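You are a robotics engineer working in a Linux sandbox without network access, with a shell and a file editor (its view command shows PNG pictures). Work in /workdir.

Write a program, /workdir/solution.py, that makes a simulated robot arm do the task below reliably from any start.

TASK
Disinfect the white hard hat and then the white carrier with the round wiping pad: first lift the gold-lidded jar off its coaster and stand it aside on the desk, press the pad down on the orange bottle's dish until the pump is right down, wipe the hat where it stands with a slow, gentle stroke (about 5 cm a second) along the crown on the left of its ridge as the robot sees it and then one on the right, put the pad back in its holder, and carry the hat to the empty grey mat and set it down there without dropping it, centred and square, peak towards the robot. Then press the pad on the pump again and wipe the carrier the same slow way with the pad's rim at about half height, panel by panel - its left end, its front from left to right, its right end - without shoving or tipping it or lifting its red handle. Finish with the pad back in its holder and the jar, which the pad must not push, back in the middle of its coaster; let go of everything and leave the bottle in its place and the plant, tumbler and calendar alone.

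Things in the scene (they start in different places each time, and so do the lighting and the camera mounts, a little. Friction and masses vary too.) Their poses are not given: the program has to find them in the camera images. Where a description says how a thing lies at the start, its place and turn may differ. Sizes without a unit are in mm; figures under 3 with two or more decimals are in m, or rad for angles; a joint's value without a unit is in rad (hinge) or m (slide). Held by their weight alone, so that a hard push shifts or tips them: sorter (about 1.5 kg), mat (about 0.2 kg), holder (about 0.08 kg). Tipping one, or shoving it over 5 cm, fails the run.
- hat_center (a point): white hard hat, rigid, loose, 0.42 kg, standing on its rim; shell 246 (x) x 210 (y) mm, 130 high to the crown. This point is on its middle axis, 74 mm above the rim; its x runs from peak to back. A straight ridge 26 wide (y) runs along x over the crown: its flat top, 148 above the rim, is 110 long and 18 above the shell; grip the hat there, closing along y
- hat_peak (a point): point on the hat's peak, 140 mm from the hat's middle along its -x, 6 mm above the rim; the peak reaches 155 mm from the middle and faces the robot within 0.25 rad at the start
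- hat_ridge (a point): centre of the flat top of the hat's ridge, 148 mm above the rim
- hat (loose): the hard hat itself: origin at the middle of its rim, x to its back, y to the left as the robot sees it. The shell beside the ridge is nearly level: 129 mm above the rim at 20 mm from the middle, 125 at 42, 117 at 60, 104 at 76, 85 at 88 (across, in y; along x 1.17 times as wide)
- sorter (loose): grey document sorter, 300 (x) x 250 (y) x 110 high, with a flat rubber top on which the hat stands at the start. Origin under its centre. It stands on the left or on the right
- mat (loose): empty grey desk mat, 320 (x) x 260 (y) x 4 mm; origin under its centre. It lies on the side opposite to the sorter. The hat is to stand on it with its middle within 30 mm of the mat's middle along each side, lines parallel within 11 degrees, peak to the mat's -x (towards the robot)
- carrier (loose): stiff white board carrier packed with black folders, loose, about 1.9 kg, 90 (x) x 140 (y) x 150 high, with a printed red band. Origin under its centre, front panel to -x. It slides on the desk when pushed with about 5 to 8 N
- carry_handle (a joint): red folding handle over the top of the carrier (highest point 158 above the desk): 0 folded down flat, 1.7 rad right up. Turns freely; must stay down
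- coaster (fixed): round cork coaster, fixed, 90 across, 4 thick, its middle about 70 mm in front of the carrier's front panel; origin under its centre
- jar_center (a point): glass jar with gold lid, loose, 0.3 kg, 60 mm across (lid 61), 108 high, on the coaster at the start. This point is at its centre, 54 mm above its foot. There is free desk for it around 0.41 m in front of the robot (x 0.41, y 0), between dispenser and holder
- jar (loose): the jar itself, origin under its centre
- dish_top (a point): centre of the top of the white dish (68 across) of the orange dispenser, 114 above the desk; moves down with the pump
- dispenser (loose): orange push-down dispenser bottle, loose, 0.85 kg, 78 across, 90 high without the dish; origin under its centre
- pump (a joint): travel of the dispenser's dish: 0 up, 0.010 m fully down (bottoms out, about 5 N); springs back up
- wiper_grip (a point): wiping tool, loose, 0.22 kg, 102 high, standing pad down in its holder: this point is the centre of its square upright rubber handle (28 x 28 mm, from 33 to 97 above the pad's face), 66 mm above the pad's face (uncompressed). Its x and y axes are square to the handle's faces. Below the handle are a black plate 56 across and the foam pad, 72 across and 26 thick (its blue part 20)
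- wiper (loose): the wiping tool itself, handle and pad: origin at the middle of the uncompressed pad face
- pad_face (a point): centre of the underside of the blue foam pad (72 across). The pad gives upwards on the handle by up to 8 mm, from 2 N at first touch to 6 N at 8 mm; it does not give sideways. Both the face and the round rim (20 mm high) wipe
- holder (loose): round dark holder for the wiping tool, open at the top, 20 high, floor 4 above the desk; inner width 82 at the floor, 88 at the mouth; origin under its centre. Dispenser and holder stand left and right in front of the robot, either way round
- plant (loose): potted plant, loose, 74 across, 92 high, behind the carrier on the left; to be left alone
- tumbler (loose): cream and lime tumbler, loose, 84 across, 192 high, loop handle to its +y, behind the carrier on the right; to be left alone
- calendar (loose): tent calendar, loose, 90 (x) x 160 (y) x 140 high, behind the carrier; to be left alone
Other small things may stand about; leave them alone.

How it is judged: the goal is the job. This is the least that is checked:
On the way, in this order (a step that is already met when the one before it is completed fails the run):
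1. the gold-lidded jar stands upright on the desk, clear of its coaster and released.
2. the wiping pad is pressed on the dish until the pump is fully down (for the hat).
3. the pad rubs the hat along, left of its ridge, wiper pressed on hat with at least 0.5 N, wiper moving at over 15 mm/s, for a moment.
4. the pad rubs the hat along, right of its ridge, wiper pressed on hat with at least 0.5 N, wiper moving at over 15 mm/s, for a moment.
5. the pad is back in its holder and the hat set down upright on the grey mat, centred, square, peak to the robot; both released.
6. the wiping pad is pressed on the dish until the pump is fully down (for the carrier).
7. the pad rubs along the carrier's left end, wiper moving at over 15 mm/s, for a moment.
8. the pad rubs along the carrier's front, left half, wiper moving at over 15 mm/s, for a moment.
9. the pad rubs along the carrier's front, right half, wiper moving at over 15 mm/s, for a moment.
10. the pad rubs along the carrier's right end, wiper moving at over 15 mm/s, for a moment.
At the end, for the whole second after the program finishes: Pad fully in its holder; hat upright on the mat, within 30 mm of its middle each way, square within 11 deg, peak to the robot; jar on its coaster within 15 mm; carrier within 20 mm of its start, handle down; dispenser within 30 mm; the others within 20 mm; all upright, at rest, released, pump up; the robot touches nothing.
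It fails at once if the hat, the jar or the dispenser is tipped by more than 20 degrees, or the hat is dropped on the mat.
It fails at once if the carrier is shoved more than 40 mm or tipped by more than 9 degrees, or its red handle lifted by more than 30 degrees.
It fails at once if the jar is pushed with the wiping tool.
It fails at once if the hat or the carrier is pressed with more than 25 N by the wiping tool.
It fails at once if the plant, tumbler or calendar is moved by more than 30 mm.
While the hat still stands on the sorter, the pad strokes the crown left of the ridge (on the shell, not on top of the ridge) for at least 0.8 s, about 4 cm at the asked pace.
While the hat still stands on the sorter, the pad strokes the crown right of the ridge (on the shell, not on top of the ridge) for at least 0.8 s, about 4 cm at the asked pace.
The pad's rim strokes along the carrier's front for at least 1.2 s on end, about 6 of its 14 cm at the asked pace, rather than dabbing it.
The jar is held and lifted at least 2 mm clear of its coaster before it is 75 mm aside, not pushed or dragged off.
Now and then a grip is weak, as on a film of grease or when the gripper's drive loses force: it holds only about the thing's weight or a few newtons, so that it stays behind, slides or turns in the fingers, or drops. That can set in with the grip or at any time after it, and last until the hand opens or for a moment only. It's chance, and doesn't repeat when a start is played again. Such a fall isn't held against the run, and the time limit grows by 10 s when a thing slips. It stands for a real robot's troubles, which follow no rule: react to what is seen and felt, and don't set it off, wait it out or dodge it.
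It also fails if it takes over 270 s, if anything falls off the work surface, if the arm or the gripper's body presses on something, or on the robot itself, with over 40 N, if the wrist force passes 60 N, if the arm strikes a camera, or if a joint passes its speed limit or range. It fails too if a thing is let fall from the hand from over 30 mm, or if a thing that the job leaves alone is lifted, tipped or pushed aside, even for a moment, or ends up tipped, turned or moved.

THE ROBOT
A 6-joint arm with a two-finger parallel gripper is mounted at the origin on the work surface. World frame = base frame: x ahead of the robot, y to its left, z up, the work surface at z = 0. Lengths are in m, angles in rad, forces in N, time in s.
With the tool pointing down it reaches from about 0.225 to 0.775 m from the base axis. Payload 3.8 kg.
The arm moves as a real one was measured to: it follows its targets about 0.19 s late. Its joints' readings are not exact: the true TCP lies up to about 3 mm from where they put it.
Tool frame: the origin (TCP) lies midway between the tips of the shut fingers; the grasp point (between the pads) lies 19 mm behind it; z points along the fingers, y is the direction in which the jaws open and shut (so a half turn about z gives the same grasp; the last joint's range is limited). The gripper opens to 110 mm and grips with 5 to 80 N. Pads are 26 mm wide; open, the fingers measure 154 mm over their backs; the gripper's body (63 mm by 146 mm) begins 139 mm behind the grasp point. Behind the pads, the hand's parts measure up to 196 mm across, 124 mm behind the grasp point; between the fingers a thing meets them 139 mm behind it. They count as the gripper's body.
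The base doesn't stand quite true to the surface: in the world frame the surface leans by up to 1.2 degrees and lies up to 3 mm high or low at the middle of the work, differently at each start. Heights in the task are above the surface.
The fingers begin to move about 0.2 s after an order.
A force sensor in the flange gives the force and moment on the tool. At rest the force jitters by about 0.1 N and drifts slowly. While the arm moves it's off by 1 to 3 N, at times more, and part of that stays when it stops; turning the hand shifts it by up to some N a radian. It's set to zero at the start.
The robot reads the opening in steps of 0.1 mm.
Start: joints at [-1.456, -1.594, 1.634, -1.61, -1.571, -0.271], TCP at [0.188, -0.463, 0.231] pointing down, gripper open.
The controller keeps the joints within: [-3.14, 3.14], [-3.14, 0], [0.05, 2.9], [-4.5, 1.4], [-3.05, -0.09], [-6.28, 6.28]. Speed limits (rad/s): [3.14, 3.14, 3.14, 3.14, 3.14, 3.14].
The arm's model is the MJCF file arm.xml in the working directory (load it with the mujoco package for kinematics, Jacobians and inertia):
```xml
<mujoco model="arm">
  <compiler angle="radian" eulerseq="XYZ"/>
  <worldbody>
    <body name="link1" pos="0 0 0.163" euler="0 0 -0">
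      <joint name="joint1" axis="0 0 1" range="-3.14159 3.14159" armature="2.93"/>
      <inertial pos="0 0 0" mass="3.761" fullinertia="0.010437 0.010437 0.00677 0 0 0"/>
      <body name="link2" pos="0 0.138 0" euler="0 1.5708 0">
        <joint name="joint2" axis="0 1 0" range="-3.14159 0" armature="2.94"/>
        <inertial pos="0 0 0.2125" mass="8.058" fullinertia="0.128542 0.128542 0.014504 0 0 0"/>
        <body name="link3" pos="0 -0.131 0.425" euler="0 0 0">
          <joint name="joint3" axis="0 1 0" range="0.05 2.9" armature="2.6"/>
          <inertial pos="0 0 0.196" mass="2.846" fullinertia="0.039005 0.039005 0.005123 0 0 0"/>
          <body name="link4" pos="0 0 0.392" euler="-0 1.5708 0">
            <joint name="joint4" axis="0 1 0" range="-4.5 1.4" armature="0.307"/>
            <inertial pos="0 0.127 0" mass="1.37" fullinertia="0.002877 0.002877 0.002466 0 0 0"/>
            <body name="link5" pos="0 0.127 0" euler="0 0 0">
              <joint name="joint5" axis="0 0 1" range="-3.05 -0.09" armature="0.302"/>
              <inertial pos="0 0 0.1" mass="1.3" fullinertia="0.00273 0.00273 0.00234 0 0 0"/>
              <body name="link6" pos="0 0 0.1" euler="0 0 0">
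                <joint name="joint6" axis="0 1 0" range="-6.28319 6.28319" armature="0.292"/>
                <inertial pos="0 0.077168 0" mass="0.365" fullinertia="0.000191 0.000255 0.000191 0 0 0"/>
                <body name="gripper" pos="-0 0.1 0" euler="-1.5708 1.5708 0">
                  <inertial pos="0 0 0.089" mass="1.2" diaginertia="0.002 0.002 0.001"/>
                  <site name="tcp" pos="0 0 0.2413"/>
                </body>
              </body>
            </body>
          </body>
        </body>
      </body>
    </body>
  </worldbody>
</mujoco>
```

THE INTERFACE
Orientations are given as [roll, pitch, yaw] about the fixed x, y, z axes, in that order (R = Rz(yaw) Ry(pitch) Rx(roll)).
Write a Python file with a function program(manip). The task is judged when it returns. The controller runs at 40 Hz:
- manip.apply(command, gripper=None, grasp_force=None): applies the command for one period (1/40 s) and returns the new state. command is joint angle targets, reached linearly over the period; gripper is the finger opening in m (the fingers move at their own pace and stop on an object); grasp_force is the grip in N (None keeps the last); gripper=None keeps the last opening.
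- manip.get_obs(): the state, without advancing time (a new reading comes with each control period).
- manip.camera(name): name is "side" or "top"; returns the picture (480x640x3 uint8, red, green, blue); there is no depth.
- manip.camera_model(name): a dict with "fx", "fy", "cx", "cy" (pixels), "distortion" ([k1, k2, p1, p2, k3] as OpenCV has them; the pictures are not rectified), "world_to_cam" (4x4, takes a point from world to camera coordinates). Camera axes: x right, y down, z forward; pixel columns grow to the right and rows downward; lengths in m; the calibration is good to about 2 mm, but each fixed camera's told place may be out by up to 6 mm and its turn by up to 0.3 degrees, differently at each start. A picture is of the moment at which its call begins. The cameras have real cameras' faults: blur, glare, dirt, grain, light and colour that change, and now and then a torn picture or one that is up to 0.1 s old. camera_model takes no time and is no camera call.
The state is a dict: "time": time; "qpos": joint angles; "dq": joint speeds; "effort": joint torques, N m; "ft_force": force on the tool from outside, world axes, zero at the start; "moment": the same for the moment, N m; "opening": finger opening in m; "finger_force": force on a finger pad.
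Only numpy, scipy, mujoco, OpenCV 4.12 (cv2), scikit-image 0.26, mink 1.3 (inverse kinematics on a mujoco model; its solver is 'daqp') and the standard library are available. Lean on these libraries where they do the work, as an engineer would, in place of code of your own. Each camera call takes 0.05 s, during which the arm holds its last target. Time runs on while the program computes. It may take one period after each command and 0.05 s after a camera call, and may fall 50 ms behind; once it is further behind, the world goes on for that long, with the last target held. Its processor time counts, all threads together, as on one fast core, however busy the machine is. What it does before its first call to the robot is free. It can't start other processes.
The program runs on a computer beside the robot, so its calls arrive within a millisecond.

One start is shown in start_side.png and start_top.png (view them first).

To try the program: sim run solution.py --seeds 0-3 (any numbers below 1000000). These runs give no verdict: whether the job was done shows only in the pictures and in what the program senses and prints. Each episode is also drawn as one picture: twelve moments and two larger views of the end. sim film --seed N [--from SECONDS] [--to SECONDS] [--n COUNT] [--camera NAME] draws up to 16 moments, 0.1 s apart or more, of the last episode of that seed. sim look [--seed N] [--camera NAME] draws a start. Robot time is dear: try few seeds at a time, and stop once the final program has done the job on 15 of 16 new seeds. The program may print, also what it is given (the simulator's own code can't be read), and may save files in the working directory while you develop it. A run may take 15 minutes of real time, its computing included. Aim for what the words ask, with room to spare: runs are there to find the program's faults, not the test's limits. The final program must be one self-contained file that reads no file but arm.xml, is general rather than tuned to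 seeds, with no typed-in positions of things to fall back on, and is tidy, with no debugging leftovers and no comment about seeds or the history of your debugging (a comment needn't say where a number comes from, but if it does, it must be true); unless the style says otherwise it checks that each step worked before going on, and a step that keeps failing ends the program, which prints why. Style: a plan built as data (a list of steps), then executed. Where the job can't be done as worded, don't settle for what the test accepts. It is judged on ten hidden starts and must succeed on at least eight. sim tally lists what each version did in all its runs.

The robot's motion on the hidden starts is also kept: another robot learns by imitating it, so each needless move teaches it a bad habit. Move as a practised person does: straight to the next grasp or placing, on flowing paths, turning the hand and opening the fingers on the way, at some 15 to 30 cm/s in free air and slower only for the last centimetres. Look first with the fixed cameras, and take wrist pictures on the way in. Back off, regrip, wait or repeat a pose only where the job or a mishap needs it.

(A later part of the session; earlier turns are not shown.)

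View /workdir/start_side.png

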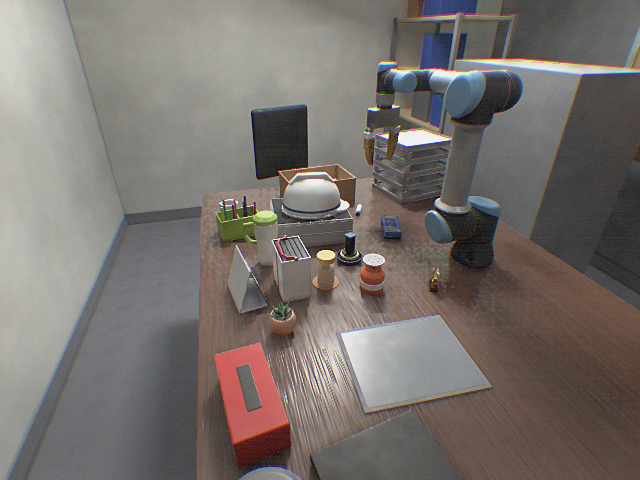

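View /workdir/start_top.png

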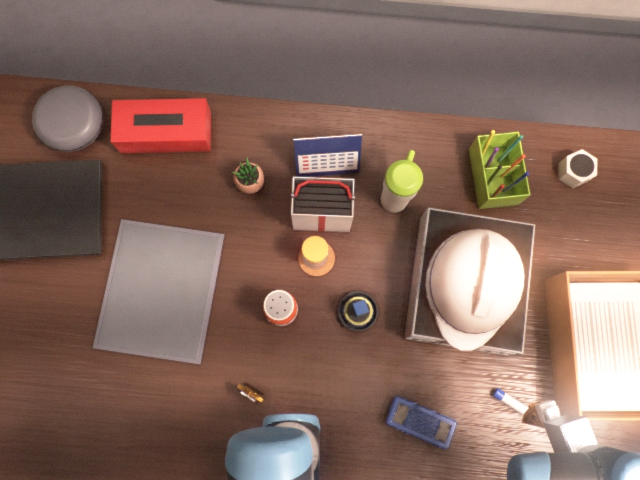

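```bash
cd /workdir; cat > solution.py <<'E'
"""Disinfect a hard hat and a carrier with a wiping pad.

The top camera finds things by their outlines. Touch does the rest: the first grasp measures the
camera's offset, every set-down refines the desk's lean, and the wrist moment (far steadier than
the wrist force while the arm moves) gives the sideways force on the pad. The job is the list
PLAN at the end. Poses are (x, y, z, yaw) of the TCP with the hand pointing down; at yaw 0 the
jaws close along y. Units are m, rad, N and s.
"""
from collections import deque, namedtuple
from dataclasses import dataclass

import cv2
import mink
import mujoco
import numpy as np
from scipy.interpolate import PchipInterpolator
from scipy.optimize import least_squares

DT = .025
FAST, WIPE, CREEP = .26, .05, .016      # speeds: free air, stroking, feeling for contact
ACCEL = .7
YAW_ARM = .15                           # path length that one radian of turning counts as
FLANGE = .2413                          # from the force sensor to the TCP
HEADROOM = .028                         # kept above whatever is passed over
TRIES = 4

PAD = .036                              # the pad's radius
SORTER_TOP, MAT_TOP, COASTER_TOP, HOLDER_FLOOR = .110, .004, .004, .004
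DISH_TOP, PUMP_TRAVEL, PAD_TRAVEL = .114, .010, .008
CARRIER_HALF = np.array([.045, .070])
FREE_DESK = np.array([.41, 0])
SHELL = PchipInterpolator([0, .020, .042, .060, .076, .088, .105],     # hat height against y
                          [.130, .129, .125, .117, .104, .085, 0])


class Failure(Exception):
    """The job cannot go on."""


class Mishap(Exception):
    """A step did not work and may be tried again."""


def turn(yaw):
    c, s = np.cos(yaw), np.sin(yaw)
    return np.array([[c, -s], [s, c]])


def unit(yaw):
    return np.array([np.cos(yaw), np.sin(yaw)])


def nearest(angle, to, period):
    """The angle, give or take whole periods, that is nearest to another."""
    return angle + period * np.round((to - angle) / period)


# ---------------------------------------------------------------------------------- vision

# An outline is points and outward normals in the thing's frame, their height, and the mix of
# red, green and blue in which the inside is brighter than the outside.
Outline = namedtuple("Outline", "points normals z mix")
LIGHT, WHITE, GREY = np.array([(.33, .34, .33), (0, .4, .6), (-.5, .3, .8)])
GOLD, CORK, CLAY = np.array([(0, 1, -.6), (.8, .3, -.8), (1, 0, 0)])
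BLUE, LIME = np.array([(-.7, 0, 1), (-.3, 1, -.7)])


def ring(radius, z, mix):
    normals = unit(np.linspace(0, 2 * np.pi, 36, endpoint=False)).T
    return Outline(radius * normals, normals, z, mix)


def box(size_x, size_y, z, mix, n=10, sides=(0, 1, 2, 3)):
    """Sides 0 to 3 face +x, +y, -x and -y."""
    side = np.c_[np.ones(n), np.linspace(-.8, .8, n)]
    points = np.vstack([side @ turn(k * np.pi / 2).T for k in sides]) * [size_x / 2, size_y / 2]
    return Outline(points, np.repeat([unit(k * np.pi / 2) for k in sides], n, axis=0), z, mix)


def hat_outline(z, eye):
    """Brim, peak and dome as an eye (given in the hat's frame) sees them against the brim's plane."""
    angles = np.linspace(0, 2 * np.pi, 180, endpoint=False)
    circle = unit(angles).T
    dome = [eye[:2] + (circle * [1.17 * r, r] - eye[:2]) * (eye[2] - z) / (eye[2] - z - h)
            for r, h in ((.076, .104), (.088, .085), (.096, .055), (.099, .025))]
    shapes = [circle * [.123, .105], circle * [.080, .072] - [.075, 0],
              cv2.convexHull(np.vstack(dome).astype(np.float32))[:, 0]]
    radius = np.max([np.interp(angles, np.arctan2(s[:, 1], s[:, 0]), np.hypot(*s.T),
                               period=2 * np.pi) for s in shapes], axis=0)
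    points = circle * radius[:, None]
    normals = (np.roll(points, -1, 0) - np.roll(points, 1, 0)) @ turn(np.pi / 2)
    return Outline(points[::2], (normals / np.hypot(*normals.T)[:, None])[::2], z, LIGHT)


def calendar_outlines():
    """The top and the sloping sides of its blue front."""
    top = box(0, .16, .136, BLUE, sides=(0,))
    ends = np.array([[0, 1.], [0, -1.]])
    return [top, top] + [Outline(.08 * ends + [.045 * (z / .14 - 1), 0], ends, z, BLUE)
                         for z in (.12, .10)]


OUTLINES = {
    "jar": [ring(.0305, .106, GOLD)],
    "coaster": [ring(.045, .004, CORK)],
    "wiper": [box(.028, .028, .102, BLUE, 6), ring(.035, .026, GOLD), ring(.028, .028, -GOLD)],
    "holder": [ring(.045, .020, -CORK)],
    "dispenser": [ring(.034, .113, WHITE)],
    "carrier": [box(.090, .140, .15, LIGHT, sides=(0, 1, 3)), box(.082, .132, .15, -LIGHT),
                box(.090, .140, .003, WHITE, sides=(2,))],
    "mat": [box(.32, .26, .004, GREY, 16)],
    "sorter": [box(.29, .24, .11, -LIGHT, 16), box(.30, .25, .11, LIGHT, 16)],
    "plant": [ring(.037, .030, CLAY), ring(.028, .055, -CLAY)],
    "tumbler": [ring(.042, .180, LIME)],
    "calendar": calendar_outlines(),
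}


def around(centre, reach):
    return centre[0] - reach, centre[0] + reach, centre[1] - reach, centre[1] + reach


def fan(half_angle, step):
    return np.arange(-half_angle, half_angle + 1e-6, step)


class View:
    """What the top camera sees; the median of several pictures removes grain and tears."""
    CELL = .002

    def __init__(self, manip, pictures):
        model = manip.camera_model("top")
        frames = [manip.camera("top") for _ in range(pictures)]
        self.picture = np.median(frames, axis=0).astype(np.float32)
        self.to_cam = np.array(model["world_to_cam"])
        self.eye = np.linalg.inv(self.to_cam)[:3, 3]
        self.focal = np.array([model["fx"], model["fy"]])
        self.centre = np.array([model["cx"], model["cy"]])
        self.k1 = model["distortion"][0]

    def pixels(self, xy, z):
        p = xy @ self.to_cam[:3, :2].T + (z * self.to_cam[:3, 2] + self.to_cam[:3, 3])
        p = p[..., :2] / p[..., 2:]
        return p * (1 + self.k1 * (p * p).sum(-1, keepdims=True)) * self.focal + self.centre

    def sample(self, xy, z, mix):
        return cv2.remap(self.picture, self.pixels(xy, z).astype(np.float32), None, cv2.INTER_CUBIC,
                         borderMode=cv2.BORDER_REPLICATE) @ np.float32(mix)

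    def search(self, outlines, area, yaws):
        """The best (x, y, yaw) in the area (x0, x1, y0, y1), and its match from 0 to 1."""
        rim = int(max(np.hypot(*o.points.T).max() for o in outlines) / self.CELL) + 2
        nx, ny = int((area[1] - area[0]) / self.CELL), int((area[3] - area[2]) / self.CELL)
        grid = np.stack(np.mgrid[-rim:nx + rim, -rim:ny + rim], -1) * self.CELL + area[::2]
        slopes = []
        for o in outlines:
            gx, gy = np.gradient(cv2.GaussianBlur(self.sample(grid, o.z, o.mix), (0, 0), .9))
            size = np.hypot(gx, gy) + 3
            slopes.append((gx / size, gy / size))
        best, best_match = None, -np.inf
        for yaw in yaws:
            match = np.zeros((nx, ny), np.float32)
            for o, (gx, gy) in zip(outlines, slopes):
                cells = np.rint(o.points @ turn(yaw).T / self.CELL).astype(int) + rim
                weights = np.float32(o.normals @ turn(yaw).T / len(cells) / len(outlines))
                for (i, j), (wx, wy) in zip(cells, weights):
                    match -= wx * gx[i:i + nx, j:j + ny] + wy * gy[i:i + nx, j:j + ny]
            i, j = np.unravel_index(match.argmax(), match.shape)
            if match[i, j] > best_match:
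                best, best_match = np.r_[grid[i + rim, j + rim], yaw], match[i, j]
        return best, best_match

    def edges(self, outline, pose, reach):
        """Rows of: outline point, the edge seen along its normal, that normal, a weight."""
        steps = fan(reach, .0004)
        p, n = outline.points @ turn(pose[2]).T + pose[:2], outline.normals @ turn(pose[2]).T
        lines = self.sample(p[:, None] + steps[:, None] * n[:, None], outline.z, outline.mix)
        fall = -np.gradient(cv2.GaussianBlur(lines, (0, 1), 2), axis=1)
        k, strength = fall.argmax(1), fall.max(1)
        weight = np.clip(strength / max(np.median(strength), .3), 0, 1) * (k % (len(steps) - 1) > 0)
        return np.c_[outline.points, p + steps[k, None] * n, n, weight]

    def refine(self, outlines, pose):
        """Fits the pose to the edges, along with the glow that widens bright things."""
        def misfit(p, edges, start):
            off = (edges[:, 2:4] - edges[:, :2] @ turn(p[2]).T - p[:2]) * edges[:, 4:6]
            return np.r_[(off.sum(1) - p[3]) * edges[:, 6] * 1000, (p - start)[2:] * [3, 500]]

        for reach in (.006, .004):
            edges = np.vstack([self.edges(o, pose, reach) for o in outlines])
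            start = np.r_[pose, 0]
            pose = least_squares(misfit, start, args=(edges, start), loss="soft_l1", f_scale=.5,
                                 x_scale=[1, 1, 20, 1], max_nfev=12).x[:3]
        return pose

    def find(self, name, area, yaws=(0,), base=0.):
        """Pose and match of a thing that stands upright at the height base."""
        if name == "hat":
            pose = np.array([np.mean(area[:2]), np.mean(area[2:]), np.mean(yaws)])
            for _ in range(2):
                eye = np.r_[(self.eye[:2] - pose[:2]) @ turn(pose[2]), self.eye[2]]
                outlines = [hat_outline(base + .003, eye)]
                pose, match = self.search(outlines, area, yaws)
                area, yaws = around(pose, .016), pose[2] + fan(.16, .04)
        else:
            outlines = [o._replace(z=o.z + base) for o in OUTLINES[name]]
            pose, match = self.search(outlines, area, yaws)
        return self.refine(outlines, pose), match


def survey(view):
    """Poses of all things as they stand at the start."""
    seen = {}

    def find(name, area, least, yaws=(0,), base=0.):
        seen[name], match = view.find(name, area, yaws, base)
        if match < least:
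            raise Mishap(f"the camera does not find the {name}")
        return seen[name]

    def side(left, x0, x1, y0, y1):
        return (x0, x1, y0, y1) if left else (x0, x1, -y1, -y0)

    carrier = find("carrier", (.50, .76, -.15, .15), .45, fan(.3, .06))
    jar = find("jar", around(carrier[:2] - .115 * unit(carrier[2]), .045), .4, base=COASTER_TOP)
    find("coaster", around(jar, .016), .25)
    wiper = find("wiper", (.30, .58, -.26, .26), .5, fan(.78, .26), HOLDER_FLOOR)
    find("holder", around(wiper, .01), 0)
    find("dispenser", side(wiper[1] < 0, .30, .58, .03, .26), .5)
    hat = find("hat", (.38, .64, -.48, .48), .5, fan(.4, .1), SORTER_TOP)
    find("sorter", around(hat, .03), .2, fan(.25, .025))
    find("mat", side(hat[1] < 0, .38, .65, .24, .48), .35, fan(.25, .025))
    find("plant", (.66, .88, .06, .28), .25)
    find("tumbler", (.66, .88, -.34, -.12), .25)
    find("calendar", (.70, .92, -.14, .14), .25, fan(.6, .06))
    return seen


# ------------------------------------------------------------------------------------- arm

def timed_path(waypoints, speed, end_speed):
    """One pose per period along the waypoints, with rounded corners and limited acceleration."""
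    scale = np.array([1, 1, 1, YAW_ARM])
    corners = [waypoints[0] * scale]
    for p in waypoints[1:]:
        if np.linalg.norm(p * scale - corners[-1]) > 1e-4:
            corners.append(p * scale)
    if len(corners) == 1:
        return []
    pieces, u = [corners[0]], np.linspace(0, 1, 15)[:, None]
    for a, b, c in zip(corners, corners[1:], corners[2:]):
        before, after = (b + (p - b) * min(.48, .045 / np.linalg.norm(p - b)) for p in (a, c))
        pieces.append((1 - u) ** 2 * before + 2 * u * (1 - u) * b + u ** 2 * after)
    curve = np.vstack(pieces + [corners[-1]])
    length = np.r_[0, np.cumsum(np.linalg.norm(np.diff(curve, axis=0), axis=1))]
    s, ds = np.linspace(0, length[-1], int(length[-1] / .002) + 5, retstep=True)
    curve = np.column_stack([np.interp(s, length, c) for c in curve.T])
    bend = np.linalg.norm(np.gradient(np.gradient(curve, ds, axis=0), ds, axis=0), axis=1)
    v2 = np.minimum(speed ** 2, 1.5 * ACCEL / (bend + 1e-9))
    v2[0], v2[-1] = 0, end_speed ** 2
    v = np.sqrt((v2 + 2 * ACCEL * abs(s - s[:, None])).min(axis=1))
    t = np.r_[0, np.cumsum(2 * ds / (v[1:] + v[:-1]))]
    ticks = np.linspace(0, t[-1], int(np.ceil(t[-1] / DT)) + 1)[1:]
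    return PchipInterpolator(t, curve)(ticks) / scale


class Arm:
    """Cartesian moves and recent readings. watch() runs after every period."""

    def __init__(self, manip, watch):
        self.manip, self.watch = manip, watch
        self.model = mujoco.MjModel.from_xml_path("arm.xml")
        self.data = mujoco.MjData(self.model)
        self.task = mink.FrameTask("tcp", "site", position_cost=1., orientation_cost=1.)
        self.state = manip.get_obs()
        self.joints = mink.Configuration(self.model, self.state["qpos"])
        self.pose = self.target = self.measure(0)
        self.jaws, self.squeeze = None, None
        self.forces = deque([np.zeros(3)], maxlen=40)
        self.moments = deque([np.zeros(3)], maxlen=40)

    def measure(self, near_yaw):
        self.data.qpos[:] = self.state["qpos"]
        mujoco.mj_kinematics(self.model, self.data)
        site = self.data.site("tcp")
        return np.r_[site.xpos, nearest(np.arctan2(site.xmat[3], site.xmat[0]), near_yaw, 2 * np.pi)]

    def step(self, target):
        self.target = np.array(target)
        self.task.set_target(mink.SE3.from_rotation_and_translation(
            mink.SO3.from_rpy_radians(np.pi, 0, self.target[3]), self.target[:3]))
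        for _ in range(2):
            self.joints.integrate_inplace(mink.solve_ik(self.joints, [self.task], 1., "daqp", 1e-6), 1.)
        self.state = self.manip.apply(self.joints.q, self.jaws, self.squeeze)
        self.pose = self.measure(self.target[3])
        self.forces.append(np.array(self.state["ft_force"]))
        self.moments.append(np.array(self.state["moment"]))
        self.watch()

    def nudge(self, xy=(0, 0), z=0.):
        self.step(self.target + np.r_[xy, z, 0])

    def hold(self, seconds):
        for _ in range(round(seconds / DT)):
            self.step(self.target)

    def settle(self, within=.001):
        for _ in range(30):
            if np.linalg.norm((self.pose - self.target)[:3]) < within:
                return
            self.step(self.target)

    def force(self, n):
        return np.mean(list(self.forces)[-n:], axis=0)

    def moment(self, n):
        return np.mean(list(self.moments)[-n:], axis=0)


# ----------------------------------------------------------------------------------- scene

class Desk:
    """Kalman estimate of the desk's height and lean in the robot's frame."""

    def __init__(self):
        self.plane = np.zeros(3)
        self.covariance = np.diag([.0025, .011, .011]) ** 2

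    @staticmethod
    def terms(xy):
        return np.array([1, xy[0] - .5, xy[1]])

    def height(self, xy):
        return self.terms(xy) @ self.plane

    def doubt(self, terms):
        return np.sqrt(terms @ self.covariance @ terms + .001 ** 2)

    def learn(self, terms, surprise):
        gain = self.covariance @ terms / self.doubt(terms) ** 2
        self.plane += gain * surprise
        self.covariance -= np.outer(gain, terms @ self.covariance)


# The room things take, as rounded boxes: half size in x and y, rounding radius, height.
BULK = {
    "jar": [(0, 0, .031, .108)],
    "coaster": [(0, 0, .045, .004)],
    "wiper": [(0, 0, .036, .033), (0, 0, .020, .102)],
    "holder": [(0, 0, .047, .020)],
    "dispenser": [(0, 0, .039, .114)],
    "carrier": [(.045, .070, 0, .158)],
    "mat": [(.16, .13, 0, .004)],
    "sorter": [(.15, .125, 0, .110)],
    "hat": [(.050, 0, .070, .020), (.018, 0, .105, .085), (.015, 0, .088, .117), (.04, 0, .05, .148)],
    "plant": [(0, 0, .039, .092)],
    "tumbler": [(0, 0, .055, .192)],
    "calendar": [(.045, .080, 0, .140)],
}


class Scene:
    """Where things are, in the robot's frame."""

    def __init__(self, view):
        self.eye = view.eye
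        self.seen = survey(view)        # as the camera has them
        self.placed = {}                # as the hand left them
        self.base = {"jar": COASTER_TOP, "wiper": HOLDER_FLOOR, "hat": SORTER_TOP}
        self.camera_offset = np.zeros(2)
        self.desk = Desk()

    def corrected(self, pose):
        parallax = (self.eye[:2] - pose[:2]) * self.desk.height(pose) / (self.eye[2] - .1)
        return np.r_[pose[:2] + parallax + self.camera_offset, pose[2]]

    def pose(self, name):
        if name in self.placed:
            return self.placed[name]
        pose = self.corrected(self.seen[name])
        if name == "hat":               # seen at the brim, handled at the crown
            pose[:2] -= .12 * self.desk.plane[1:]
        return pose

    def gaps(self, points, ignore):
        """For each piece of bulk: its top, and its distance from the points."""
        for name, pieces in BULK.items():
            if name not in ignore:
                pose = self.pose(name)
                local = abs((points - pose[:2]) @ turn(pose[2]))
                for hx, hy, radius, top in pieces:
                    yield (top + self.base.get(name, 0),
                           np.linalg.norm(np.maximum(local - [hx, hy], 0), axis=-1) - radius)

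    def room(self, points, z, ignore):
        """Distance from the points to the nearest thing that reaches above z."""
        return np.min([np.ones(points.shape[:-1])]
                      + [gap for top, gap in self.gaps(points, ignore) if top > z], axis=0)

    def skyline(self, points, radius, ignore):
        """Height of the tallest thing within the radius of each point."""
        return np.max([top * (gap < radius) for top, gap in self.gaps(points, ignore)], axis=0)

    def parking_spot(self):
        """Free desk for the jar: off the coaster, out of the pad's lane, away from the rest."""
        spots = FREE_DESK + np.mgrid[-.09:.041:.005, -.06:.061:.005].reshape(2, -1).T
        carrier = self.pose("carrier")
        ahead = (carrier[:2] - spots) @ unit(carrier[2]) - CARRIER_HALF[0]
        cost = (np.linalg.norm(spots - FREE_DESK, axis=1)
                + 9 * np.maximum(.100 - np.linalg.norm(spots - self.pose("coaster")[:2], axis=1), 0)
                + 9 * np.maximum(2 * PAD + .075 - ahead, 0)
                + 3 * np.maximum(.080 - self.room(spots, .01, ["jar"]), 0))
        return spots[cost.argmin()]


# ------------------------------------------------------------------------------------- job

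# Width between the pads, opening to come and go with, grip force, height of the fingertips above
# the thing's foot, radius it needs when carried, weight.
Grip = namedtuple("Grip", "width opening squeeze depth radius weight")
GRIPS = {
    "jar": Grip(.061, .090, 35, .060, .045, 2.9),
    "wiper": Grip(.028, .056, 45, .053, .050, 2.2),
    "hat": Grip(.026, .056, 55, .131, .150, 4.1),
}

# The carrier's panels: outward direction, distance from its middle, half the stroke's length.
# Strokes run anticlockwise round the carrier as seen from above.
Panel = namedtuple("Panel", "facing distance half")
PANELS = {
    "left end": Panel(np.pi / 2, CARRIER_HALF[1], .040),
    "front": Panel(np.pi, CARRIER_HALF[0], .064),
    "right end": Panel(3 * np.pi / 2, CARRIER_HALF[1], .040),
}


@dataclass
class Held:
    name: str
    taken: np.ndarray       # the hand's pose when it closed
    base: float             # height above the desk of what the thing stood on
    offset: np.ndarray      # the thing's axis in the hand's frame
    yaw: float              # the thing's yaw in the hand's frame
    opening: float
    moment: np.ndarray      # wrist moment with nothing touching the thing


class Job:
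    def __init__(self, manip):
        self.manip = manip
        self.arm = Arm(manip, self.watch)
        self.scene = None
        self.held = None
        self.calibrated = False

    # ---- sensing

    def watch(self):
        state = self.arm.state
        if self.held and abs(state["opening"] - self.held.opening) > .004:
            raise Mishap(f"the {self.held.name} slipped")

    def sideways(self, zero, below_tcp, n=1):
        """Horizontal force on the tool at a point below the TCP, from the wrist moment."""
        moment = self.arm.moment(n) - zero
        return np.array([-moment[1], moment[0]]) / (FLANGE + below_tcp)

    def level(self, xy, height):
        """TCP height that puts the held thing's foot (or the fingertips) so high above the desk,
        and the desk terms on which it depends."""
        terms = Desk.terms(xy)
        if self.held:
            terms = terms - Desk.terms(self.held.taken)
            height = height + self.held.taken[2] - self.held.base
        return height + terms @ self.scene.desk.plane, terms

    def hand_pose(self, xy, height, yaw):
        """The pose that puts the held thing's foot (or the fingertips) there."""
        offset = turn(yaw) @ self.held.offset if self.held else 0
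        return np.r_[xy - offset, self.level(xy, height)[0], yaw]

    def foot_height(self):
        return self.arm.target[2] - self.level(self.arm.target, 0)[0]

    # ---- moving

    def follow(self, waypoints, speed=FAST, end_speed=0., jaws=None):
        """Moves through free air, setting the jaws once under way; stops on meeting anything."""
        arm = self.arm
        start, force, moment = arm.target, arm.force(8), arm.moment(8)
        for pose in timed_path([start] + waypoints, speed, end_speed):
            if jaws and np.linalg.norm((arm.pose - start)[:2]) > .02:
                arm.jaws = jaws
            arm.step(pose)
            if arm.force(2)[2] - force[2] > 12 or np.linalg.norm(arm.moment(2) - moment) > 2.5:
                arm.step(arm.pose)
                raise Mishap("bumped into something")

    def travel(self, xy, height, yaw, end_speed=0., jaws=None):
        """Rises, crosses by the lowest arch that clears everything, and comes down at the goal."""
        start, goal = self.arm.target, self.hand_pose(xy, height, yaw)
        u = np.linspace(0, 1, 41)
        line = start + u[:, None] * (goal - start)
        radius = GRIPS[self.held.name].radius if self.held else .06
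        skyline = self.scene.skyline(line[:, :2], radius, [self.held.name] if self.held else [])
        floor = [self.level(p, top + HEADROOM)[0] for p, top in zip(line, skyline)]
        line[:, 2] = np.maximum(floor, line[:, 2])
        arch, k = [line[0]], 0
        while k < len(u) - 1:
            slopes = (line[k + 1:, 2] - line[k, 2]) / (u[k + 1:] - u[k])
            k += 1 + np.flatnonzero(slopes > slopes.max() - 1e-3)[-1]
            arch.append(line[k])
        self.follow(arch + [goal], end_speed=end_speed, jaws=jaws)

    def feel_down(self, threshold, lowest):
        """Creeps down until the upward force has risen by the threshold; returns the TCP height."""
        arm, free = self.arm, []
        while arm.pose[2] > lowest:
            arm.nudge(z=-CREEP * DT)
            free.append(arm.force(1)[2])
            zero = np.median(free[3:-3][:16] if len(free) > 9 else list(arm.forces)[-14:-2], axis=0)
            if arm.force(2)[2] - np.atleast_1d(zero)[-1] > threshold:
                return arm.pose[2]
        raise Mishap("felt nothing where there should be a surface")

    def touch(self, xy, height, yaw, threshold, give=0., jaws=None):
        """Goes over a surface and down onto it, then on by as much as it gives under the
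        threshold force. Returns the TCP height there; a wrong height is a mishap."""
        expected, terms = self.level(xy, height - give)
        doubt = 2.5 * self.scene.desk.doubt(terms)
        self.travel(xy, height + doubt + .004, yaw, CREEP, jaws)
        z = self.feel_down(threshold, expected - doubt - .02)
        self.arm.step(np.r_[self.arm.target[:2], z + .0003, yaw])
        print("   touch %.1f doubt %.1f" % ((z - expected) * 1e3, doubt * 1e3))  # DEV
        if abs(z - expected) > doubt + .004:
            raise Mishap(f"touched {1000 * (z - expected):+.0f} mm from the expected height")
        self.scene.desk.learn(terms, z - expected)
        return z

    # ---- taking and leaving

    def grip_yaw(self, name, xy, thing_yaw):
        """The hand's yaw for gripping the thing there: little turning, and room for the fingers."""
        now = self.arm.target[3]
        if name == "hat":
            return nearest(thing_yaw, now, np.pi)
        if name == "wiper":
            yaws = nearest(thing_yaw, now, np.pi / 2) + fan(np.pi / 2, np.pi / 2)
        else:
            yaws = nearest(0, now, np.pi) + fan(1.5, .1)
        grip = GRIPS[name]
        reach = (grip.opening / 2 + .012) * unit(yaws + np.pi / 2).T
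        room = self.scene.room(np.array([xy + reach, xy - reach]), grip.depth - .01, [name]).min(0)
        return yaws[np.argmin(abs(yaws - now) + 200 * np.maximum(.038 - room, 0))]

    def close_on(self, grip):
        """Closes gently. If one finger arrives first the hand gives way, so the thing stays put."""
        arm = self.arm
        across = unit(arm.target[3] + np.pi / 2)
        arm.squeeze, shift, zero, openings = grip.squeeze, None, None, []
        for tick in range(100):
            arm.jaws = max(arm.jaws - .05 * DT, 0) if arm.jaws > grip.width - .004 else 0
            if tick == 9:
                zero = arm.moment(6)
            if zero is not None and shift is None:
                push = self.sideways(zero, -.03) @ across
                if abs(push) > .3:
                    shift = np.sign(push) * max(arm.state["opening"] - grip.width, 0) / 2
                    print("   centre %.1f" % (shift * 1e3))  # DEV
            move = np.clip(shift or 0, -.0015, .0015)
            shift = shift and shift - move
            arm.nudge(move * across)
            openings.append(arm.state["opening"])
            if arm.jaws == 0 and np.ptp(openings[-4:]) < .0003:
                break
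        return zero

    def take(self, name):
        arm, scene, grip = self.arm, self.scene, GRIPS[name]
        pose, base = scene.pose(name), scene.base[name]
        yaw = self.grip_yaw(name, pose[:2], pose[2])
        if name == "hat":       # the ridge is low, so the fingertips first feel for the shell
            z = self.touch(pose[:2], base + SHELL(grip.opening / 2), yaw, 3., jaws=grip.opening)
            self.follow([np.r_[pose[:2], z + .003, yaw]])
        else:
            self.travel(pose[:2], base + grip.depth, yaw, jaws=grip.opening)
        arm.settle(.004)
        empty = self.close_on(grip)
        if abs(arm.state["opening"] - grip.width) > .005:
            raise Mishap(f"the fingers closed to {1000 * arm.state['opening']:.0f} mm on the {name}")
        self.held = Held(name, arm.target, base, np.zeros(2), nearest(pose[2] - yaw, 0, np.pi / 2)
                         if name != "hat" else nearest(0, pose[2] - yaw, np.pi), arm.state["opening"], empty)
        self.weigh(pose[:2])

    def weigh(self, expected_xy):
        """Lifts the thing clear; the moment of its weight tells how far off centre it is held."""
        arm, held = self.arm, self.held
        before = arm.force(8)[2]
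        self.follow([arm.target + [0, 0, .012, 0]], speed=.04)
        arm.hold(.2)
        moment = arm.moment(10) - held.moment
        off = np.array([moment[1], -moment[0]]) / GRIPS[held.name].weight
        print("   weigh dF %.1f" % (arm.force(6)[2] - before), (off @ turn(held.taken[3]) * 1e3).round(1), arm.state["opening"], arm.state["finger_force"])  # DEV
        held.moment = arm.moment(10)
        if held.name != "hat":
            held.offset[0] = np.clip(off @ unit(held.taken[3]), -.012, .012)
        if not self.calibrated:
            self.scene.camera_offset += held.taken[:2] + turn(held.taken[3]) @ held.offset - expected_xy
            self.calibrated = True
            print("   offset", self.scene.camera_offset * 1e3)  # DEV

    def let_go(self):
        arm, held = self.arm, self.held
        self.held, arm.jaws = None, GRIPS[held.name].opening
        for _ in range(40):
            arm.hold(DT)
            if arm.state["opening"] > held.opening + .008:
                return
        raise Failure("the fingers do not open")

    def put(self, xy, base, yaw):
        held = self.held
        self.touch(xy, base, yaw, 4., give=.003 if held.name == "wiper" else 0)
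        self.let_go()
        self.scene.placed[held.name] = np.r_[xy, yaw + held.yaw]
        self.scene.base[held.name] = base

    # ---- steps of the plan

    def look(self):
        self.scene = Scene(View(self.manip, 3))

    def park_jar(self):
        spot = self.scene.parking_spot()
        self.put(spot, 0., self.grip_yaw("jar", spot, 0))

    def return_jar(self):
        spot = self.scene.pose("coaster")[:2]
        self.put(spot, COASTER_TOP, self.grip_yaw("jar", spot, 0))

    def stow_wiper(self):
        spot = self.scene.pose("holder")[:2]
        self.put(spot, HOLDER_FLOOR, self.grip_yaw("wiper", spot, self.arm.target[3]))

    def shelve_hat(self):
        mat = self.scene.pose("mat")
        self.put(mat[:2], MAT_TOP, nearest(mat[2] - self.held.yaw, self.arm.target[3], 2 * np.pi))

    def pump(self):
        """Presses until pad and pump have both bottomed out, which takes 6 N."""
        self.touch(self.scene.pose("dispenser")[:2], DISH_TOP, self.arm.target[3], 9.,
                   give=PUMP_TRAVEL + PAD_TRAVEL)
        self.arm.hold(.25)

    def wipe_hat(self, side):
        """Strokes the crown with the pad half compressed: away from the robot on the left
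        (side 1), back towards it on the right (side -1). Drag shows that the pad is rubbing."""
        arm, hat = self.arm, self.scene.pose("hat")
        lane = np.c_[side * np.arange(-.045, .045, WIPE * DT)]
        lane = np.c_[lane, np.full(len(lane), side * .059)]
        rim = lane[:, None] + ring(PAD, 0, None).points
        crown = SHELL(np.hypot(rim[..., 0] / 1.17, rim[..., 1]).min(axis=1))
        start = hat[:2] + turn(hat[2]) @ lane[0]
        z = self.touch(start, self.scene.base["hat"] + crown[0], arm.target[3], 1.8)
        self.follow([np.r_[arm.target[:2], z - .003, arm.target[3]]])
        along, rubbed = side * unit(hat[2]), 0.
        for rise in np.diff(crown):
            drag = -self.sideways(self.held.moment, GRIPS["wiper"].depth, 2) @ along
            rubbed += DT * (drag > .4)
            arm.nudge(along * WIPE * DT, rise)
        arm.settle(.003)
        print("   rubbed", rubbed)  # DEV
        if rubbed < 1.2:
            raise Mishap("the pad lost touch with the hat")

    def panel_frame(self, panel):
        """Where the pad's axis is when its rim touches the panel's middle; outwards; along."""
        carrier = self.scene.pose("carrier")
        out, along = unit(carrier[2] + panel.facing), unit(carrier[2] + panel.facing + np.pi / 2)
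        return carrier[:2] + (panel.distance + PAD) * out, out, along

    def free_stroke(self, panel):
        """The pad's height, and the longest stretch of the panel that the neighbours leave free
        with the room at each point. It goes above half height only if there is no other way."""
        middle, _, along = self.panel_frame(panel)
        s = fan(panel.half, .002)
        for height in (.066, .100, .122):
            room = self.scene.room(middle + s[:, None] * along, height - .007, ["carrier", "wiper"]) - PAD
            for margin, share in ((.014, .6), (.008, .45), (.004, .35)):
                ends = np.flatnonzero(np.diff(np.r_[0, room > margin, 0])).reshape(-1, 2)
                first, last = max(ends, key=np.ptp, default=(0, 0))
                if last - first > (share + .3 * (panel.half > .05)) * len(s):
                    return height, s[first:last], room[first:last]
        raise Failure("there is no room for the pad beside the carrier")

    def rub(self, out, along, distance):
        """Slides along a panel, pressing far less than would move the carrier.
        Returns the longest unbroken time in touch."""
        arm, depth = self.arm, GRIPS["wiper"].depth
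        drift, run, longest = 0., 0., 0.
        ticks = int(abs(distance) / (WIPE * DT)) + 3
        for tick in range(ticks):
            press = self.sideways(self.held.moment, depth) @ out
            excess = np.clip(press - 1.5, -1.5, 2.5)
            drift += .002 * excess * DT
            speed = np.sign(distance) * WIPE * min(1, (tick + 1) / 4, (ticks - tick) / 4)
            arm.nudge((speed * along + (.0015 * excess + drift) * out) * DT)
            run = run + DT if press > .2 else 0
            longest = max(longest, run)
        return longest

    def wipe_panel(self, name):
        arm, panel = self.arm, PANELS[name]
        middle, out, along = self.panel_frame(panel)
        height, s, room = self.free_stroke(panel)
        legs = [s[-1] - s[0]]
        first = 0
        if room[0] < .011 and room[-1] > room[0] + .002:      # too tight to start there: go in from the other end
            first, legs = -1, [-legs[0], legs[0]]
        standoff = np.clip(room[first] / 2, .004, .007)
        start = middle + s[first] * along + standoff * out
        yaw = nearest(np.arctan2(out[1], out[0]), arm.target[3] + .1, np.pi)    # jaws along the panel
        print("   panel", height, s[[0, -1]], room[[0, -1]], legs)  # DEV
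        self.go_round(start, height, yaw)
        arm.settle(.002)
        while self.sideways(self.held.moment, GRIPS["wiper"].depth) @ out < .5:
            arm.nudge(-.01 * DT * out)
            if (start - arm.pose[:2]) @ out > standoff + .015:
                raise Mishap(f"did not feel the carrier's {name}")
        print("   contact", ((arm.pose[:2] + turn(yaw) @ self.held.offset - middle) @ out) * 1e3)  # DEV
        arm.nudge(((arm.pose - arm.target)[:2] @ out) * out)
        longest = max(self.rub(out, along, leg) for leg in legs)
        self.follow([arm.target + np.r_[np.clip(room[-1] / 2, .002, .007) * out, 0, 0]])
        print("   longest", longest)  # DEV
        if longest < min(1.5, .6 * abs(legs[0]) / WIPE):
            raise Mishap(f"the pad lost touch with the carrier's {name}")

    def go_round(self, xy, height, yaw):
        """Takes the pad round the carrier's corner if it is beside it and the way is free,
        and over the top otherwise."""
        arm, carrier = self.arm, self.scene.pose("carrier")
        ends = (np.array([arm.target[:2], xy]) - carrier[:2]) @ turn(carrier[2])
        corner = CARRIER_HALF * [-1, np.sign(ends[:, 1].sum())]
        a, b = np.arctan2(*(ends - corner).T[::-1]) % (2 * np.pi)
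        quarter = np.pi + np.sign(corner[1]) * np.array([-np.pi / 2, 0])
        angles = np.linspace(*np.clip([a, b], quarter.min(), quarter.max()), 4)
        arc = (corner + (PAD + .011) * unit(angles).T) @ turn(carrier[2]).T + carrier[:2]
        way = np.vstack([arm.target[:2], arc, xy])
        dense = np.vstack([np.linspace(p, q, 6) for p, q in zip(way, way[1:])])
        now = self.foot_height()
        beside = now < .13 and np.linalg.norm(ends - corner, axis=1).max() < .12
        room = self.scene.room(dense, min(now, height) - .007, ["carrier", "wiper"]) - PAD
        if not beside or room.min() < min(.005, room[0], room[-1]):
            return self.travel(xy, height, yaw)
        u = np.r_[np.linspace(0, 1, len(arc)), 1]
        self.follow([self.hand_pose(p, now + k * (height - now), arm.target[3] + k * (yaw - arm.target[3]))
                     for p, k in zip(way[1:], u)], speed=.2)

    def withdraw(self):
        self.follow([self.arm.target + [0, 0, .10, 0]])
        self.arm.settle()

    def recover(self):
        raise Failure("no recovery")


Step = namedtuple("Step", "what holding action args", defaults=[()])
PLAN = [
    Step("find everything", None, Job.look),
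    Step("stand the jar aside", "jar", Job.park_jar),
    Step("wet the pad for the hat", "wiper", Job.pump),
    Step("wipe the hat left of its ridge", "wiper", Job.wipe_hat, (1,)),
    Step("wipe the hat right of its ridge", "wiper", Job.wipe_hat, (-1,)),
    Step("put the pad in its holder", "wiper", Job.stow_wiper),
    Step("carry the hat to the mat", "hat", Job.shelve_hat),
    Step("wet the pad for the carrier", "wiper", Job.pump),
    Step("wipe the carrier's left end", "wiper", Job.wipe_panel, ("left end",)),
    Step("wipe the carrier's front", "wiper", Job.wipe_panel, ("front",)),
    Step("wipe the carrier's right end", "wiper", Job.wipe_panel, ("right end",)),
    Step("put the pad back in its holder", "wiper", Job.stow_wiper),
    Step("put the jar back on its coaster", "jar", Job.return_jar),
    Step("lift the hand clear", None, Job.withdraw),
]


def execute(job, step):
    for _ in range(TRIES):
        try:
            if step.holding and not job.held:
                job.take(step.holding)
            return step.action(job, *step.args)
        except Mishap as mishap:
            print(f"{step.what}: {mishap}")
            job.recover()
    raise Failure(f"it went wrong {TRIES} times")


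def program(manip):
    job = Job(manip)
    for step in PLAN:
        print("%.1f %s" % (job.arm.state["time"], step.what))  # DEV
        try:
            execute(job, step)
        except Failure as failure:
            print(f"Stopped, could not {step.what}: {failure}")
            return
    print("Done.")
E
cat > dev/wrap.py <<'E'

_program = program
def program(manip):
    import pickle
    log=[];pics=[];J=[]
    _init=Job.__init__
    def init(s,m): _init(s,m);J.append(s)
    Job.__init__=init
    class M:
        def __getattr__(s,k): return getattr(manip,k)
        def camera(s,n):
            p=manip.camera(n);pics.append((log[-1]['time'] if log else 0,n,p));return p
        def apply(s,q,g=None,f=None):
            o=manip.apply(q,g,f);a=J[0].arm
            log.append(dict(o,t=a.target,p=a.pose,g=g,held=J[0].held and J[0].held.name));return o
    key='%.5f'%manip.camera_model('top')['world_to_cam'][0][3]
    print('KEY',key)
    try: _program(M())
    finally:
        sc=J[0].scene
        pickle.dump(dict(log=log,pics=pics,top_m=manip.camera_model('top'),side_m=manip.camera_model('side'),seen=sc and sc.seen,end=[manip.camera('top') for i in range(3)],plane=sc and sc.desk.plane),open('dev/runs/%s.pkl'%key,'wb'))
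E
mkdir -p dev/runs; cat > dev/run.sh <<'E'
#!/bin/bash
cd /workdir; cat solution.py dev/wrap.py > dev/_run.py; sim run dev/_run.py --seeds $1 > dev/last.log; cat dev/last.log >> dev/all.log
python - <<'P'
import re,os
t=open('dev/last.log').read()
for b in re.split(r'(?m)^(?=seed \d+:)',t):
    m=re.match(r'seed (\d+):',b);k=re.search(r'KEY (\S+)',b)
    if m and k and os.path.exists(f'dev/runs/{k[1]}.pkl'): os.rename(f'dev/runs/{k[1]}.pkl',f'dev/runs/s{m[1]}.pkl')
P
cat dev/last.log
E
chmod +x dev/run.sh
cat > dev/tv.py <<'E'
import sys,time,glob;sys.path.insert(0,'/workdir')
from util import *
import solution as S
from solution import turn
class Fake:
    def __init__(s,d): s.d=d;s.i=0
    def camera_model(s,n): return s.d['top_m']
    def camera(s,n): s.i+=1;return s.d['top'][s.i%len(s.d['top'])]
if __name__=='__main__':
  ims=[];M={};P={}
  f0=S.View.find
  def f(s,name,*a,**k):
    r=f0(s,name,*a,**k);M.setdefault(name,[]).append(r[1]);P.setdefault(name,[]).append(r[0]);return r
  S.View.find=f
  for s in range(int(sys.argv[1]),int(sys.argv[2])):
    t=time.process_time();v=S.View(Fake(load(s)),3)
    try: R=S.survey(v)
    except S.Mishap as e: print(s,e);continue
    t=time.process_time()-t
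    im=cv2.resize(v.picture.astype(np.uint8),None,fx=2,fy=2,interpolation=cv2.INTER_CUBIC)
    for n,p in R.items():
        O=S.OUTLINES.get(n) or [S.hat_outline(.113,np.r_[(v.eye[:2]-p[:2])@turn(p[2]),v.eye[2]])]
        for pts,_,z,_ in O:
            for u in v.pixels(pts@turn(p[2]).T+p[:2],z): cv2.circle(im,tuple(np.rint(u*2+.5).astype(int)),1,(0,255,255),-1)
    im=cv2.resize(im[220:760,300:1000],None,fx=.7,fy=.7,interpolation=cv2.INTER_AREA);cv2.putText(im,str(s),(5,20),0,.7,(255,255,0),2);ims.append(im)
  np.set_printoptions(precision=3,suppress=True,linewidth=200);print(t)
  for n in M:
    p=np.array(P[n]);p[:,1]=abs(p[:,1]);print(n,np.sort(M[n])[[0,1,2,len(M[n])//2]],np.argsort(M[n])[:3]+int(sys.argv[1]),p.min(0),p.max(0))
  D=np.array(P['wiper'])-P['holder'];print(D.mean(0),D.std(0),abs(D).max(0))
  ims+=[ims[0]*0]*(-len(ims)%4)
  cv2.imwrite('z.png',np.vstack([np.hstack(ims[i:i+4]) for i in range(0,min(24,len(ims)),4)])[...,::-1])
E
cd dev; python tv.py 0 24
```

View /workdir/dev/z.png

```text
0.2984923500000001
carrier [0.736 0.763 0.772 0.815] [13 11 16] [ 0.568  0.    -0.102] [0.695 0.078 0.119]
jar [0.64  0.738 0.827 0.879] [11  9 22] [ 0.45   0.008 -0.   ] [0.584 0.082 0.   ]
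coaster [0.539 0.633 0.645 0.742] [ 9 18 15] [ 0.45   0.004 -0.   ] [0.583 0.081 0.   ]
wiper [0.825 0.83  0.844 0.865] [11 18  2] [ 0.391  0.074 -0.593] [0.482 0.191 0.719]
holder [0.576 0.618 0.62  0.69 ] [13  2 11] [ 0.39   0.073 -0.   ] [0.482 0.192 0.   ]
dispenser [0.9   0.913 0.93  0.943] [11  9  1] [ 0.367  0.082 -0.   ] [0.494 0.191 0.   ]
hat [0.833 0.839 0.864 0.887] [ 5 19 13] [ 0.439  0.308 -0.23 ] [0.569 0.397 0.132]
sorter [0.444 0.618 0.628 0.733] [20  2  0] [ 0.437  0.303 -0.102] [0.559 0.398 0.093]
mat [0.684 0.801 0.803 0.859] [11 23 22] [ 0.463  0.321 -0.102] [0.566 0.391 0.099]
plant [0.557 0.567 0.57  0.638] [ 3 22  7] [ 0.729  0.115 -0.   ] [0.83 0.2  0.  ]
tumbler [0.425 0.774 0.783 0.836] [11 18  9] [ 0.729  0.179 -0.   ] [0.812 0.298 0.   ]
calendar [0.767 0.789 0.792 0.845] [19 14 13] [ 0.761  0.004 -0.476] [0.88  0.066 0.269]
[-0.     0.    -0.048] [0.001 0.001 0.417] [0.002 0.002 0.719]
```

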